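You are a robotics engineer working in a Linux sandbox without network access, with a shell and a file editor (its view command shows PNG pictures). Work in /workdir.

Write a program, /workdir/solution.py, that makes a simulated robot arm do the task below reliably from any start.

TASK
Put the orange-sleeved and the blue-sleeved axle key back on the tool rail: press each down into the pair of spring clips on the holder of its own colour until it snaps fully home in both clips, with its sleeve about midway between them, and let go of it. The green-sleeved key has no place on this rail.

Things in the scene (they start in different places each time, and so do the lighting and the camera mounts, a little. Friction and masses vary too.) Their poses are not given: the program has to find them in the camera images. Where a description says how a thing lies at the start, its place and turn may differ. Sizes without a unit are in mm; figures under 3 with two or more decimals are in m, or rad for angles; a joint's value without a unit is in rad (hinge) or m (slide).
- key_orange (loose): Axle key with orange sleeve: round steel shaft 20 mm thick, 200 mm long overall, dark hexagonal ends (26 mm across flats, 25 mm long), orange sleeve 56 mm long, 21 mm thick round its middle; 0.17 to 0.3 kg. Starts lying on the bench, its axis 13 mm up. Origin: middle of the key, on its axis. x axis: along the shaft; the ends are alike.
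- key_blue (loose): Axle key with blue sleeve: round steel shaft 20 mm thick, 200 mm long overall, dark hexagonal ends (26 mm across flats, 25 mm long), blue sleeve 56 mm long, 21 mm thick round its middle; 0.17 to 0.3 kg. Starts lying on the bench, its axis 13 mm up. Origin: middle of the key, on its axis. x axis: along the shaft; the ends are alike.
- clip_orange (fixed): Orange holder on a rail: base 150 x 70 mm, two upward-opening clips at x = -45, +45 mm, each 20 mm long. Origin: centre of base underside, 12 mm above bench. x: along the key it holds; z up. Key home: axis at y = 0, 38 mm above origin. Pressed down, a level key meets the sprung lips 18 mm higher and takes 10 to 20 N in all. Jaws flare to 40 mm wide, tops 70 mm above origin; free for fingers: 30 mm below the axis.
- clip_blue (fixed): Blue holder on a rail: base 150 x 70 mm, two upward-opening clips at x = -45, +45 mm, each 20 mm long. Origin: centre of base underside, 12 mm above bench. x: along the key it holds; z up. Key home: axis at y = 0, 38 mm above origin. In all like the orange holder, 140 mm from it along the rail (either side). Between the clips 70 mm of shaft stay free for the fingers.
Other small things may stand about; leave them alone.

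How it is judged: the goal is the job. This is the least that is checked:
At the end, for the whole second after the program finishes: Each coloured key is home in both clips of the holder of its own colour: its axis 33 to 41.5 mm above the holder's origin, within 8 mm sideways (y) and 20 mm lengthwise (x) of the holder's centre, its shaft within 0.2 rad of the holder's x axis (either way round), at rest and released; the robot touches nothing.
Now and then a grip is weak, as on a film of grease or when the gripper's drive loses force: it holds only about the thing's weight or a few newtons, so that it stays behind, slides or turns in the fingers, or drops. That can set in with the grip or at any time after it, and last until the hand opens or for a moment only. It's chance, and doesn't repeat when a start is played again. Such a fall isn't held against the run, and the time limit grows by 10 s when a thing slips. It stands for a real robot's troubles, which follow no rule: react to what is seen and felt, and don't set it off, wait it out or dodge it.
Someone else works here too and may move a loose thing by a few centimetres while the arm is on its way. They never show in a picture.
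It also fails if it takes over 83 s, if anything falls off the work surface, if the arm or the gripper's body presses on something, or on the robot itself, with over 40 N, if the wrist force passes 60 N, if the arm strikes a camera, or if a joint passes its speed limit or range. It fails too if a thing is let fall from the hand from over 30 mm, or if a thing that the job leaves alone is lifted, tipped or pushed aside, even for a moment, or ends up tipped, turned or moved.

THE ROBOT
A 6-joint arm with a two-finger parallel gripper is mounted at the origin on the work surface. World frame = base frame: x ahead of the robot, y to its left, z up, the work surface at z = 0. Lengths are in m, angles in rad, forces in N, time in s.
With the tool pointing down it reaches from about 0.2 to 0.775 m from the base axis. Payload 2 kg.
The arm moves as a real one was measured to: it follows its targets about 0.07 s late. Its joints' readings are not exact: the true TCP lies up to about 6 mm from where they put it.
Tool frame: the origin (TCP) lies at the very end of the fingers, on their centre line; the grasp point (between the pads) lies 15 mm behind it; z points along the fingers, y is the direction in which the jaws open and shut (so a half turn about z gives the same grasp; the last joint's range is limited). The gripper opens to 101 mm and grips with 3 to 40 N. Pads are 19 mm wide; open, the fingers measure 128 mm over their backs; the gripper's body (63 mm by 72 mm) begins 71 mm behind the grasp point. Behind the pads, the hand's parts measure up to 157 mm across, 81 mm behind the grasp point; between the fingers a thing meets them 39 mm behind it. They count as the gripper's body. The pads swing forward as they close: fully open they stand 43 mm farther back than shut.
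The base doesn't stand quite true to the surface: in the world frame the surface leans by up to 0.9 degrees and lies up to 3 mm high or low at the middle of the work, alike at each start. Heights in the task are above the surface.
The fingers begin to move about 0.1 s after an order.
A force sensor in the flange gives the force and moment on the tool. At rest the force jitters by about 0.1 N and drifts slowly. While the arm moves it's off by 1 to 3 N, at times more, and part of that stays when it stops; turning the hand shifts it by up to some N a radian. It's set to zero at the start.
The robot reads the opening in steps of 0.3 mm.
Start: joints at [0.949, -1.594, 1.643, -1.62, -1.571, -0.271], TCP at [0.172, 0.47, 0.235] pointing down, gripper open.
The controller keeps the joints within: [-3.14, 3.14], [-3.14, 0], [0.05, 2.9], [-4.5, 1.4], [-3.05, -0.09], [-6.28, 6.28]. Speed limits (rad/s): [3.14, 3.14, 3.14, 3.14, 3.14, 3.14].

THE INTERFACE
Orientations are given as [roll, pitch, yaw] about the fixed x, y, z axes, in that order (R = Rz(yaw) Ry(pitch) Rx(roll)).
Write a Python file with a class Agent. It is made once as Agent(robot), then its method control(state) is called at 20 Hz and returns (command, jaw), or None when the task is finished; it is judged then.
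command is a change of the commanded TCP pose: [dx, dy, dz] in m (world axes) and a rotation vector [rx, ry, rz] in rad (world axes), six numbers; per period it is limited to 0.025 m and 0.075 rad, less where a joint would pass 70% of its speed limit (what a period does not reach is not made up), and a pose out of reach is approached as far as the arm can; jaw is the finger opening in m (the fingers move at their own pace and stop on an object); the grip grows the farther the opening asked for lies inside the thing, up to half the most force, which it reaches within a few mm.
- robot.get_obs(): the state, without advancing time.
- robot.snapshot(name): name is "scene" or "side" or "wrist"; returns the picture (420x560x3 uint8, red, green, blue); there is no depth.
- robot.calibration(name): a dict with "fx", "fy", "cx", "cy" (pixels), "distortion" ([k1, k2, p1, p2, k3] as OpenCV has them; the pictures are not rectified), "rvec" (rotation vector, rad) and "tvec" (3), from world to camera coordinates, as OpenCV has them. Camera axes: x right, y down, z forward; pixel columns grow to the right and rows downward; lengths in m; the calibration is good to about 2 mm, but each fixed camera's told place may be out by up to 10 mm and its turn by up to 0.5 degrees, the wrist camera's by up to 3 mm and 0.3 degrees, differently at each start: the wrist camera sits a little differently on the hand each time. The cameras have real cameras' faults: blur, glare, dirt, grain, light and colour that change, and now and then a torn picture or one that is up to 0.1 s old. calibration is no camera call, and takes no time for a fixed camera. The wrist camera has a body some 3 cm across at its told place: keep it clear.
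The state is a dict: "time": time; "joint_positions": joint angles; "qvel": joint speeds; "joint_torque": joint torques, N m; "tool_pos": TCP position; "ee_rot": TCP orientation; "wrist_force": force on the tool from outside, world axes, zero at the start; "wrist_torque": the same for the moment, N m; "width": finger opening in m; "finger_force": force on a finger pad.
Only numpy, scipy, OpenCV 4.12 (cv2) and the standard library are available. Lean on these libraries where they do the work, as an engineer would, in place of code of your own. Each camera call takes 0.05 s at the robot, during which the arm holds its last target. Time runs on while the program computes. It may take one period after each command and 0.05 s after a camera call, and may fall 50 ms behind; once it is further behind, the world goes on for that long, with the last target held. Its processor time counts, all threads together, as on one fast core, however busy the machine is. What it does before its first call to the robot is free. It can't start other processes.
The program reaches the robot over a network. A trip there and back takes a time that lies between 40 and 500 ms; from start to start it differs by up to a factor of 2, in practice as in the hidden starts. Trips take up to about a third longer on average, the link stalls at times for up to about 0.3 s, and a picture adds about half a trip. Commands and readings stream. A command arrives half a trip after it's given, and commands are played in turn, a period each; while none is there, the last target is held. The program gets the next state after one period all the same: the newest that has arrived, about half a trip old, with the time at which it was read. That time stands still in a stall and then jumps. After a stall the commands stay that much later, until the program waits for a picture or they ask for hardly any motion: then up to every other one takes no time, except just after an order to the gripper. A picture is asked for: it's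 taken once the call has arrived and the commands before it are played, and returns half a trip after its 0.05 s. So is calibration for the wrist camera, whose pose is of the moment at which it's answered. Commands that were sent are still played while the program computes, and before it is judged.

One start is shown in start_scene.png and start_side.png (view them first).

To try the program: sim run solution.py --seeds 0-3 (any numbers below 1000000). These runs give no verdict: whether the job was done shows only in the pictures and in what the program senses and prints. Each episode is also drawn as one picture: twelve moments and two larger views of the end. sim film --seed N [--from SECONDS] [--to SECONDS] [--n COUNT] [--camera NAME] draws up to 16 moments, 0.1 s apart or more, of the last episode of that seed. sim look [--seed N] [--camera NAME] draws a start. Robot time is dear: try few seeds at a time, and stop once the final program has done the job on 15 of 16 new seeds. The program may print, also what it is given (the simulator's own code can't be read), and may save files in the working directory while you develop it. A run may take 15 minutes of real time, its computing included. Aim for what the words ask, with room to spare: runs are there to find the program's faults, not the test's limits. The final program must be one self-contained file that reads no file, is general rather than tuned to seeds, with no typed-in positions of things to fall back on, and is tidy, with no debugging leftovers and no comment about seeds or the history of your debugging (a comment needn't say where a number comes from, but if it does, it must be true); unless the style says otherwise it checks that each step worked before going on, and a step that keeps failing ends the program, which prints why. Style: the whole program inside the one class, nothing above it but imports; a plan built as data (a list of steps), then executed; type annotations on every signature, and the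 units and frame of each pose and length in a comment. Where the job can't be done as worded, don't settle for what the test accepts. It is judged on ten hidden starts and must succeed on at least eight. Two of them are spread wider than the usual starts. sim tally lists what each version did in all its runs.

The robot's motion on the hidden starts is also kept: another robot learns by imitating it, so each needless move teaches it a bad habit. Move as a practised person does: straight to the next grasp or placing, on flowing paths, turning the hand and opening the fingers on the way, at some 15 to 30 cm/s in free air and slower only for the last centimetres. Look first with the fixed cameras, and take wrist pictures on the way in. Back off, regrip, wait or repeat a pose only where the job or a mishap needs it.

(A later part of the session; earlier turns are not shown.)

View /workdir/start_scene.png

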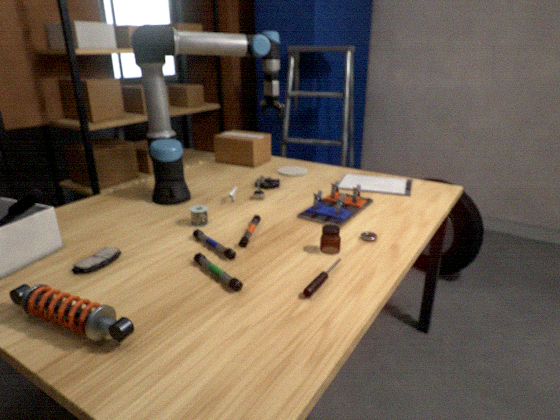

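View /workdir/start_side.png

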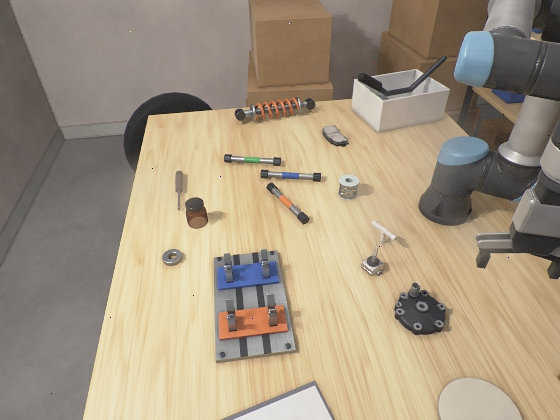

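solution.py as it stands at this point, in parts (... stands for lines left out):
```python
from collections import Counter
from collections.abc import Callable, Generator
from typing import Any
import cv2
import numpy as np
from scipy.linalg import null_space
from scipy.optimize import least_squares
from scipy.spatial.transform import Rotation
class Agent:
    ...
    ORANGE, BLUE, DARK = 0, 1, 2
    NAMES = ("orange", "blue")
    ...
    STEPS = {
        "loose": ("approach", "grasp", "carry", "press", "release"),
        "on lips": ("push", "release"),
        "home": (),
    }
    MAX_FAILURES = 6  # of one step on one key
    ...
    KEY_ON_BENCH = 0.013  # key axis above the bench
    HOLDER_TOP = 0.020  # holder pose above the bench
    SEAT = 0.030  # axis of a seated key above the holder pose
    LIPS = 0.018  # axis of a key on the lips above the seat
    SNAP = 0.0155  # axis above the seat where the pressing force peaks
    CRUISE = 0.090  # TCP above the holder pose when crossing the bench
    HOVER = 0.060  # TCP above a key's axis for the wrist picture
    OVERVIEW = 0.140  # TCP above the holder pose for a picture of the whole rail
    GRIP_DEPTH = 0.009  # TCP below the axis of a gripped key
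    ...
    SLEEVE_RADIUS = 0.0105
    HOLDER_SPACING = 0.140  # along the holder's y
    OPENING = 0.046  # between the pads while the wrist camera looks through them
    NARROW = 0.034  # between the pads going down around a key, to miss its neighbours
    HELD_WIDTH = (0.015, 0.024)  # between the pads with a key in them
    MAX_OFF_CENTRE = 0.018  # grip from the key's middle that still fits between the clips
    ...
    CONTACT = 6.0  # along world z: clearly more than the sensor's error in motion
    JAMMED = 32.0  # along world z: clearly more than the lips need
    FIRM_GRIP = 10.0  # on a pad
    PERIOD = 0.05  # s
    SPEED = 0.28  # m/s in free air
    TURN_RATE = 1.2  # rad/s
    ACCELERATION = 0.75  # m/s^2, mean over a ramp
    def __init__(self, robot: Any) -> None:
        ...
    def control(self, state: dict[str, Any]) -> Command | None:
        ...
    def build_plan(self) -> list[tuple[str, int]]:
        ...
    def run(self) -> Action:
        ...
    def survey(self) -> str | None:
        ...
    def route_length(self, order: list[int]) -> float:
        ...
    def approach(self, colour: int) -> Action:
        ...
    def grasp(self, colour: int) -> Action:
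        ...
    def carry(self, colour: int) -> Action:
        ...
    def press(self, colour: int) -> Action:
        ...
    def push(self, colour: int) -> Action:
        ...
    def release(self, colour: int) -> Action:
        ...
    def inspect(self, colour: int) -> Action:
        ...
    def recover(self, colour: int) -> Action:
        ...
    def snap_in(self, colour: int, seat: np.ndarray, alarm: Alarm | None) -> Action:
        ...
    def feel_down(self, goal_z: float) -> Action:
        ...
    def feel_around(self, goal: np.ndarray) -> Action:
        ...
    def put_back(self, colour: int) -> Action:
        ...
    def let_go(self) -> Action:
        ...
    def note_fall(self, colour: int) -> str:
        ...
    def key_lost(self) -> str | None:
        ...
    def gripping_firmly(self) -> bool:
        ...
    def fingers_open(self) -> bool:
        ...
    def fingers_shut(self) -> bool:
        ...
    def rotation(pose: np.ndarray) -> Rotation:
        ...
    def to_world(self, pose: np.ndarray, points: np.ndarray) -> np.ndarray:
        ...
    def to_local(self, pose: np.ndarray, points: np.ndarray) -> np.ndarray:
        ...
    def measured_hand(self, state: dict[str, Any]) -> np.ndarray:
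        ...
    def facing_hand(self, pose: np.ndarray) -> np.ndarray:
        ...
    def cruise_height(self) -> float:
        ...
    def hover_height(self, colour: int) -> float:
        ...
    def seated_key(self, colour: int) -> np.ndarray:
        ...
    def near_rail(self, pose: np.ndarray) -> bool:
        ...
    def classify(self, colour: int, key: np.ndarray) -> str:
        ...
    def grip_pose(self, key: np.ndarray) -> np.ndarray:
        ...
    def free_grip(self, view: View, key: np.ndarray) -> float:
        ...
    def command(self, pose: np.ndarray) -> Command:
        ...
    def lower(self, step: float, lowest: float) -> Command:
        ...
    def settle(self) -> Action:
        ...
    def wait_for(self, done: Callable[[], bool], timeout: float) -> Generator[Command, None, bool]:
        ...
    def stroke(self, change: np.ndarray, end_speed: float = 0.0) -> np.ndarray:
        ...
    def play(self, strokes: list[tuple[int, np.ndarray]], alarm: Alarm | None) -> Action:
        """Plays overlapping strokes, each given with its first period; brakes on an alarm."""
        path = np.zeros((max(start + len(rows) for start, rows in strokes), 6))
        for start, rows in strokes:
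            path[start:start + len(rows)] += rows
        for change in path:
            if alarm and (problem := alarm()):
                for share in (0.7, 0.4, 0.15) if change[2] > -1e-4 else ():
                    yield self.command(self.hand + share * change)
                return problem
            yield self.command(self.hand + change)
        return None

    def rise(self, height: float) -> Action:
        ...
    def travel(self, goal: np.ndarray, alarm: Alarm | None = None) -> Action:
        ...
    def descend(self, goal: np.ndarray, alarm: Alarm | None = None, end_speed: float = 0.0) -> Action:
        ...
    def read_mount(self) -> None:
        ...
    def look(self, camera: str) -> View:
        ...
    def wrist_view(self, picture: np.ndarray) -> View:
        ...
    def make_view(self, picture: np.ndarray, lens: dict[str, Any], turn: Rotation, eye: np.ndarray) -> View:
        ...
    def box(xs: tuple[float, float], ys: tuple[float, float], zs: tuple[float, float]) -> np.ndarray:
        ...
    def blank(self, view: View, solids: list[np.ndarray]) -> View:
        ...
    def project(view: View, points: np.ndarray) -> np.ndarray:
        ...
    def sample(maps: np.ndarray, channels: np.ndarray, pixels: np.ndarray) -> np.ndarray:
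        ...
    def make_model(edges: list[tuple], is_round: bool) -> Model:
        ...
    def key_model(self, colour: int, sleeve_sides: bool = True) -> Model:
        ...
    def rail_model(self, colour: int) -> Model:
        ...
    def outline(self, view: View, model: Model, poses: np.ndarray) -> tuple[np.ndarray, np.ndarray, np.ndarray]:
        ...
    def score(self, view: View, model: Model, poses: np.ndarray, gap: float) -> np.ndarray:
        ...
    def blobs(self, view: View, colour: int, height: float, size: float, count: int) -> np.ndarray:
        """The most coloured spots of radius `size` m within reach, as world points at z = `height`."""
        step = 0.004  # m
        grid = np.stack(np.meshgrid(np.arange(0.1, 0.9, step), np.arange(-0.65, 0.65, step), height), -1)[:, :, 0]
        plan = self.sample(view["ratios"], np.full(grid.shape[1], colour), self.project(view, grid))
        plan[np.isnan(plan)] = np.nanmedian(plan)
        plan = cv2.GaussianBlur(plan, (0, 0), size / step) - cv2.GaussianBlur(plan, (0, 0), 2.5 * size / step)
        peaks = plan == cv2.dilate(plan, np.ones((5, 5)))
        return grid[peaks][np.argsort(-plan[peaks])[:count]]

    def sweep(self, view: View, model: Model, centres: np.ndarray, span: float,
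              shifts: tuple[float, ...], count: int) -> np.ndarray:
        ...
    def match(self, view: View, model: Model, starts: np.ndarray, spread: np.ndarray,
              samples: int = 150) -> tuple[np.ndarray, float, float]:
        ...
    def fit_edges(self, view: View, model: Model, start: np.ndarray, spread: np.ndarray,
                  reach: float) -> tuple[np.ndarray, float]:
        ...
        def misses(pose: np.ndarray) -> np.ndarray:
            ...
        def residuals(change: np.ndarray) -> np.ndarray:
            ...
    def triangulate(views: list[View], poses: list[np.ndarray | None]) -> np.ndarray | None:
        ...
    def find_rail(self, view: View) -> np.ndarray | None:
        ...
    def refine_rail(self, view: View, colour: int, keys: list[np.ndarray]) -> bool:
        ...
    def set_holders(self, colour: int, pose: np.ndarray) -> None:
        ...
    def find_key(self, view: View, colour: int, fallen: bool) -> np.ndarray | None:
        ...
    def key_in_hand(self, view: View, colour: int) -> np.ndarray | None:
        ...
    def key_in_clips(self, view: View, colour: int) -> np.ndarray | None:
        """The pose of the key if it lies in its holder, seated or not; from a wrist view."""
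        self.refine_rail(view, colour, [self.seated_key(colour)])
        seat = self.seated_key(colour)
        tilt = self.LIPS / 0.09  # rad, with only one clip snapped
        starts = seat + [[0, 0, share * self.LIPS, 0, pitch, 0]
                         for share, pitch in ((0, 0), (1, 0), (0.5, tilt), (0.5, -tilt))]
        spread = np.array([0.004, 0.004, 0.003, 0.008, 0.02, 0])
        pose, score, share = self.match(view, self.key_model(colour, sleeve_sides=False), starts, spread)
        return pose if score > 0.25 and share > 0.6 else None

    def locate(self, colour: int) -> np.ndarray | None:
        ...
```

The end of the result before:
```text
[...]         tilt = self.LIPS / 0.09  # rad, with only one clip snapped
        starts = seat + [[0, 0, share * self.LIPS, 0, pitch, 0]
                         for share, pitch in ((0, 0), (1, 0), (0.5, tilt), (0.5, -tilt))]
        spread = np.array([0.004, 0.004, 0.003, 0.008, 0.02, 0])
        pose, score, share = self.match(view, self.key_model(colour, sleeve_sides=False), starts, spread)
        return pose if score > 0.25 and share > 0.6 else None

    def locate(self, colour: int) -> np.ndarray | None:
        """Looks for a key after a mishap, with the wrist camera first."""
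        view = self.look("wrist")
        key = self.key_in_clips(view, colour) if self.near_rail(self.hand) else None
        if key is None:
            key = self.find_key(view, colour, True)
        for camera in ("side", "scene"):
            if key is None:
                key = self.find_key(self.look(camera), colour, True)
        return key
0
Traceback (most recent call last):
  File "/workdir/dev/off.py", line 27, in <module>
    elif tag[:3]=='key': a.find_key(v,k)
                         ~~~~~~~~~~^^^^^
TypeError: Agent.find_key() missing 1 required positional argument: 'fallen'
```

```bash
cd /workdir; python3 - <<'E'
import re
s=open('solution.py').read()
def rep(a,b):
    global s
    assert s.count(a)==1,(s.count(a),a)
    s=s.replace(a,b)
rep("score > 0.25 and share > 0.6 else","score > 0.29 and share > 0.6 else")
a=s.index("        plan = self.sample(");b=s.index("    def sweep")
s=s[:a]+re.sub(r'\bplan\b','tint',s[a:b])+s[b:]
rep('''                for share in (0.7, 0.4, 0.15) if change[2] > -1e-4 else ():
                    yield self.command(self.hand + share * change)
''','''                if change[2] >= 0:  # on the way down, stop at once
                    for share in (0.7, 0.4, 0.15):
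                        yield self.command(self.hand + share * change)
''')
rep("if change[2] >= 0:  # on the way down, stop at once","if change[2] > -0.001:  # m, world z; on the way down, stop at once instead")
open('solution.py','w').write(s)
E
sim run solution.py --seeds 100-103; sim run solution.py --seeds 104-107
```

```text
seed 100: ran (21.06 s, 0.71 s of it while the program computed)
  peaks (forces smoothed over 0.04 s; joint_speed as a share of its limit): {'wrist_N': 17.63, 'joint_speed': 0.41}
  printed:
    Both keys are home.
seed 101: ran (22.51 s, 0.62 s of it while the program computed)
  peaks (forces smoothed over 0.04 s; joint_speed as a share of its limit): {'wrist_N': 25.22, 'joint_speed': 0.26}
  printed:
    Both keys are home.
seed 102: ran (19.47 s, 0.63 s of it while the program computed)
  peaks (forces smoothed over 0.04 s; joint_speed as a share of its limit): {'wrist_N': 28.59, 'joint_speed': 0.31}; upsets: ['key_orange was moved 26 mm at 3.0 s']
  printed:
    Both keys are home.
seed 103: ran (22.81 s, 0.62 s of it while the program computed)
  peaks (forces smoothed over 0.04 s; joint_speed as a share of its limit): {'wrist_N': 14.75, 'joint_speed': 0.41}; upsets: ['key_orange was moved 18 mm at 3.0 s']
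  printed:
    Both keys are home.
seed 100 drawn, picture: /workdir/pics/film_45_100.png
seed 101 drawn, picture: /workdir/pics/film_45_101.png
seed 102 drawn, picture: /workdir/pics/film_45_102.png
seed 103 drawn, picture: /workdir/pics/film_45_103.png
4 run
seed 104: ran (21.12 s, 0.64 s of it while the program computed)
  peaks (forces smoothed over 0.04 s; joint_speed as a share of its limit): {'wrist_N': 16.86, 'joint_speed': 0.37}
  printed:
    Both keys are home.
seed 105: ran (22.01 s, 0.62 s of it while the program computed)
  peaks (forces smoothed over 0.04 s; joint_speed as a share of its limit): {'wrist_N': 19.92, 'joint_speed': 0.33}; upsets: ['key_orange was moved 29 mm at 11.3 s']
  printed:
    Both keys are home.
seed 106: ran (20.72 s, 0.63 s of it while the program computed)
  peaks (forces smoothed over 0.04 s; joint_speed as a share of its limit): {'wrist_N': 20.14, 'joint_speed': 0.52}
  printed:
    Both keys are home.
seed 107: ran (20.12 s, 0.68 s of it while the program computed)
  peaks (forces smoothed over 0.04 s; joint_speed as a share of its limit): {'wrist_N': 25.52, 'joint_speed': 0.25}
  printed:
    Both keys are home.
seed 104 drawn, picture: /workdir/pics/film_49_104.png
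seed 105 drawn, picture: /workdir/pics/film_49_105.png
seed 106 drawn, picture: /workdir/pics/film_49_106.png
seed 107 drawn, picture: /workdir/pics/film_49_107.png
4 run
```

```bash
cd /workdir; sim run solution.py --seeds 108-111; sim run solution.py --seeds 112-115; sim tally solution.py; python3 - <<'E'
import cv2,glob,numpy as np
ims=[]
for s in range(100,116):
    I=cv2.imread(sorted(glob.glob('pics/film_*_%d.png'%s))[-1]);ims.append(cv2.resize(I[675:,:600],(500,375)))
cv2.imwrite('pics/t.png',np.vstack([np.hstack(ims[i:i+4]) for i in range(0,16,4)]))
E
```

View /workdir/pics/t.png

```text
seed 108: ran (20.09 s, 0.73 s of it while the program computed)
  peaks (forces smoothed over 0.04 s; joint_speed as a share of its limit): {'wrist_N': 20.62, 'joint_speed': 0.37}; upsets: ['key_orange was moved 27 mm at 3.2 s']
  printed:
    Both keys are home.
seed 109: ran (21.04 s, 0.72 s of it while the program computed)
  peaks (forces smoothed over 0.04 s; joint_speed as a share of its limit): {'wrist_N': 14.97, 'joint_speed': 0.28}
  printed:
    Both keys are home.
seed 110: ran (23.53 s, 0.91 s of it while the program computed)
  peaks (forces smoothed over 0.04 s; joint_speed as a share of its limit): {'wrist_N': 16.38, 'joint_speed': 0.23}
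  printed:
    6.2 s, orange key, carry: it slipped out of the fingers.
    Both keys are home.
seed 111: ran (21.36 s, 0.73 s of it while the program computed)
  peaks (forces smoothed over 0.04 s; joint_speed as a share of its limit): {'wrist_N': 20.91, 'joint_speed': 0.54}
  printed:
    Both keys are home.
seed 108 drawn, picture: /workdir/pics/film_53_108.png
seed 109 drawn, picture: /workdir/pics/film_53_109.png
seed 110 drawn, picture: /workdir/pics/film_53_110.png
seed 111 drawn, picture: /workdir/pics/film_53_111.png
4 run
seed 112: ran (21.04 s, 0.73 s of it while the program computed)
  peaks (forces smoothed over 0.04 s; joint_speed as a share of its limit): {'wrist_N': 14.78, 'joint_speed': 0.25}
  printed:
    Both keys are home.
seed 113: ran (20.58 s, 0.68 s of it while the program computed)
  peaks (forces smoothed over 0.04 s; joint_speed as a share of its limit): {'wrist_N': 19.1, 'joint_speed': 0.28}
  printed:
    Both keys are home.
seed 114: ran (21.64 s, 0.73 s of it while the program computed)
  peaks (forces smoothed over 0.04 s; joint_speed as a share of its limit): {'wrist_N': 15.29, 'joint_speed': 0.48}
  printed:
    Both keys are home.
seed 115: ran (20.42 s, 0.72 s of it while the program computed)
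  peaks (forces smoothed over 0.04 s; joint_speed as a share of its limit): {'wrist_N': 18.63, 'joint_speed': 0.39}
  printed:
    Both keys are home.
seed 112 drawn, picture: /workdir/pics/film_57_112.png
seed 113 drawn, picture: /workdir/pics/film_57_113.png
seed 114 drawn, picture: /workdir/pics/film_57_114.png
seed 115 drawn, picture: /workdir/pics/film_57_115.png
4 run
version 1, dev/grab.py: 18 runs, on seeds 0-17; peak wrist force 0 N, highest fall 0 mm, largest shift of a thing to be left alone 0 mm
version 2, dev/probe.py: 2 runs, on seeds 0-1; peak wrist force 2 N, highest fall 0 mm, largest shift of a thing to be left alone 0 mm
version 3, dev/probe.py: 2 runs, on seeds 0-1; peak wrist force 60 N, highest fall 0 mm, largest shift of a thing to be left alone 0 mm
version 4, dev/logged.py: 3 runs, on seeds 2-4; peak wrist force 16 N, highest fall 0 mm, largest shift of a thing to be left alone 0 mm
version 5, dev/logged.py: 6 runs, on seeds 5-10; peak wrist force 34 N, highest fall 0 mm, largest shift of a thing to be left alone 0 mm
version 6, dev/logged.py: 4 runs, on seeds 11-14; peak wrist force 54 N, highest fall 82 mm, largest shift of a thing to be left alone 21 mm
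version 7, dev/logged.py: 2 runs, on seeds 12,14; peak wrist force 31 N, highest fall 82 mm, largest shift of a thing to be left alone 6 mm
version 8, dev/logged.py: 2 runs, on seeds 15-16; peak wrist force 19 N, highest fall 72 mm, largest shift of a thing to be left alone 0 mm
version 9, dev/logged.py: 2 runs, on seeds 17-18; peak wrist force 19 N, highest fall 36 mm, largest shift of a thing to be left alone 0 mm
version 10, solution.py as it stands: 16 runs, on seeds 100-115; peak wrist force 29 N, highest fall 0 mm, largest shift of a thing to be left alone 0 mm
```

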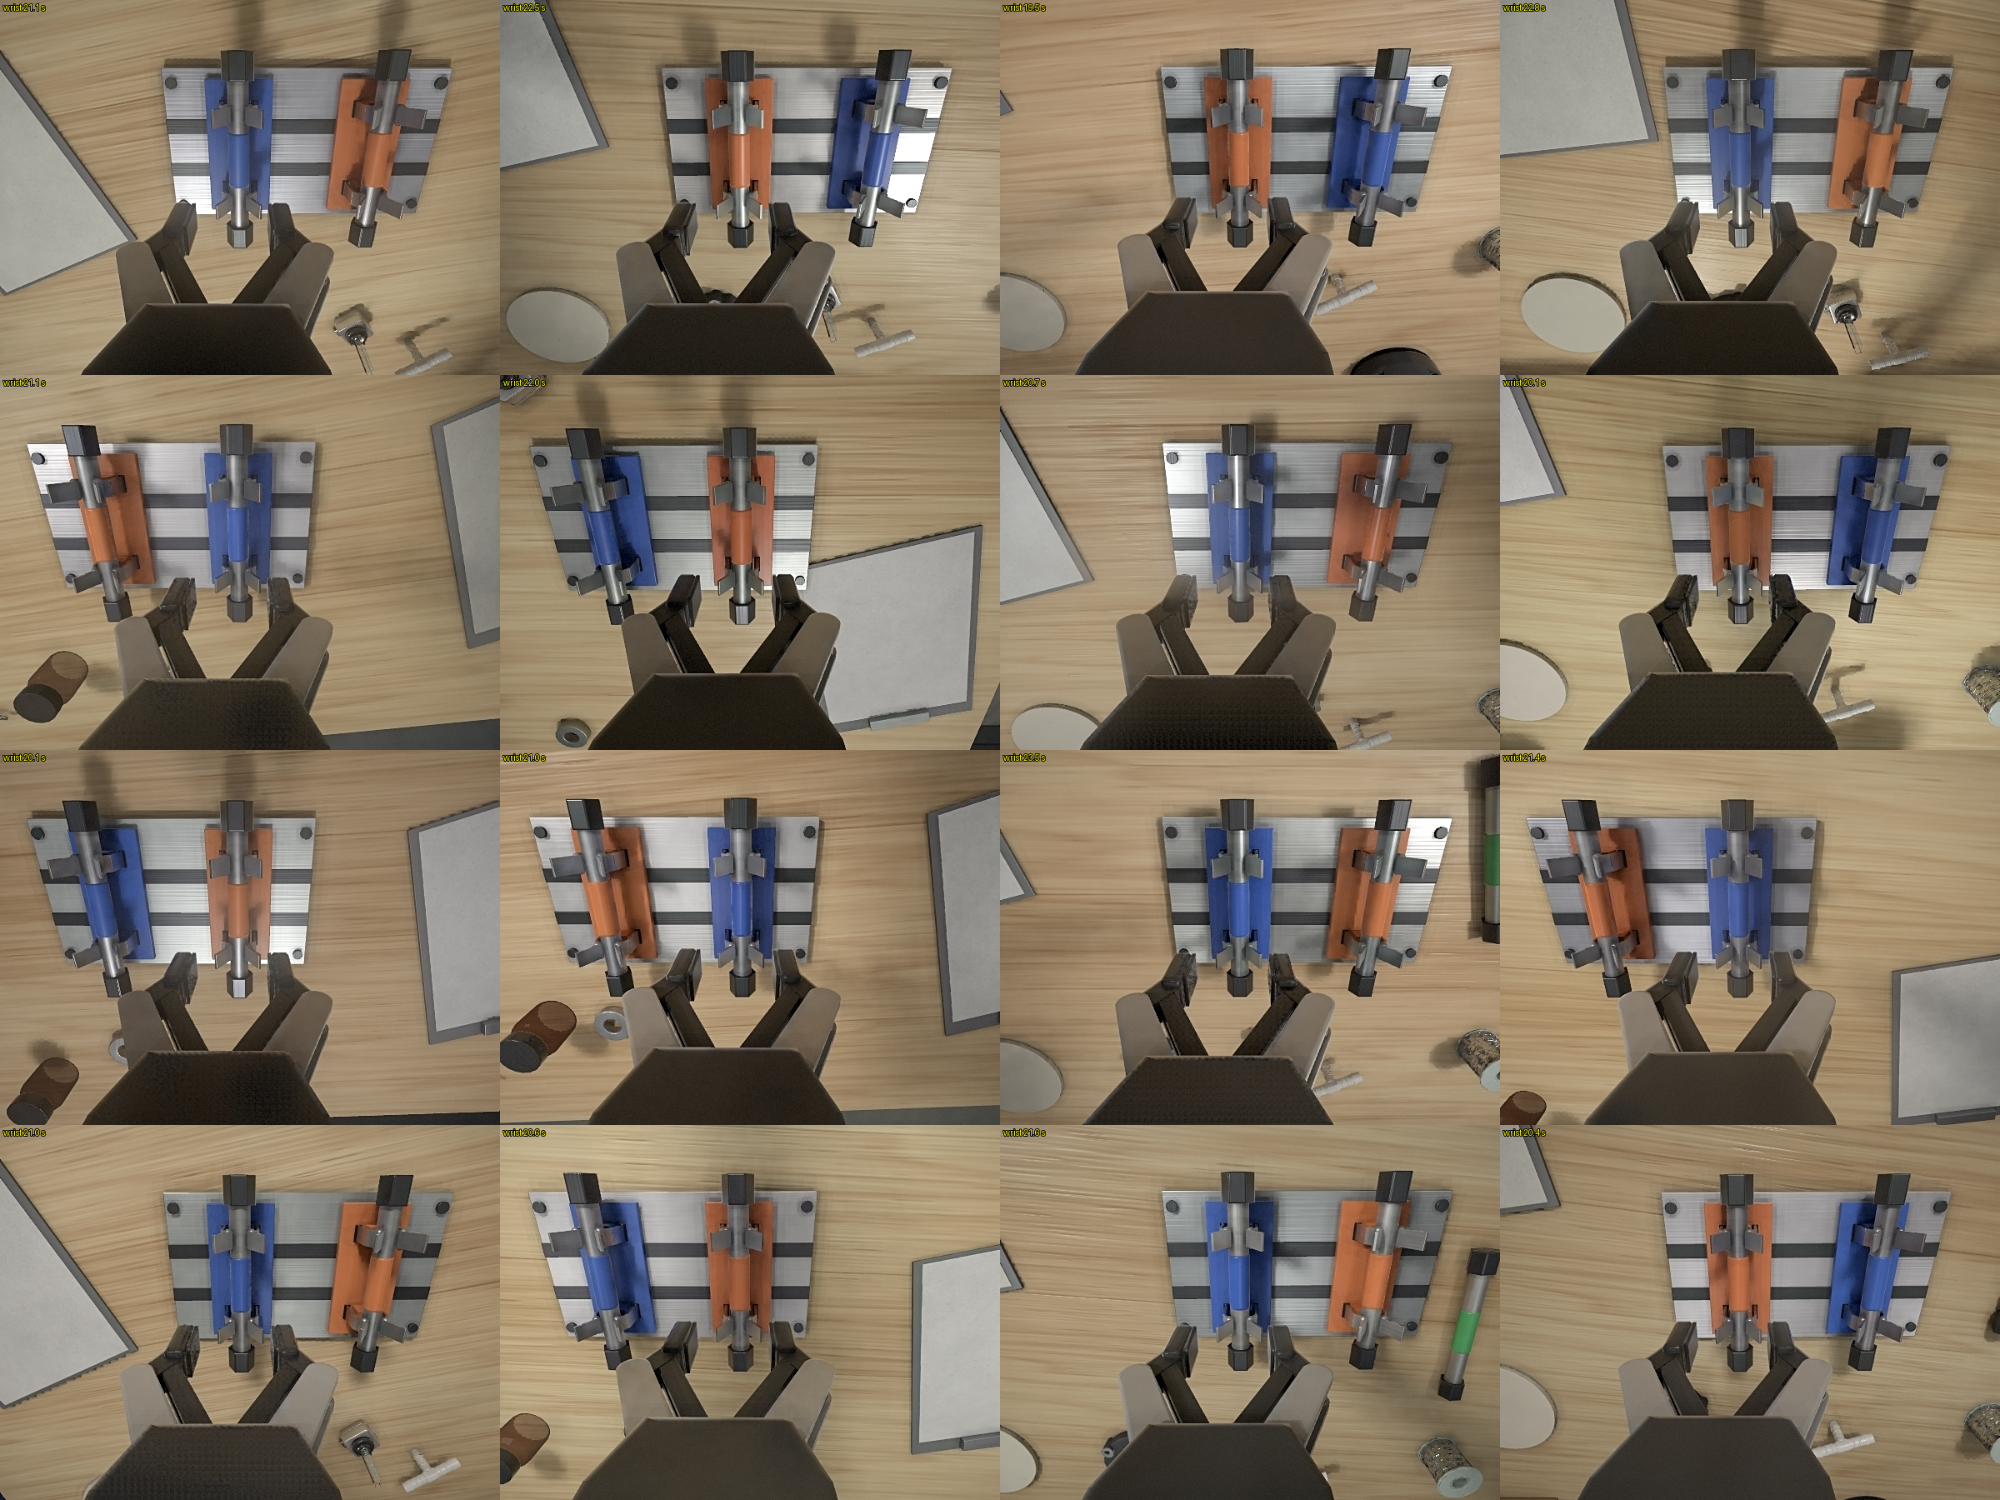

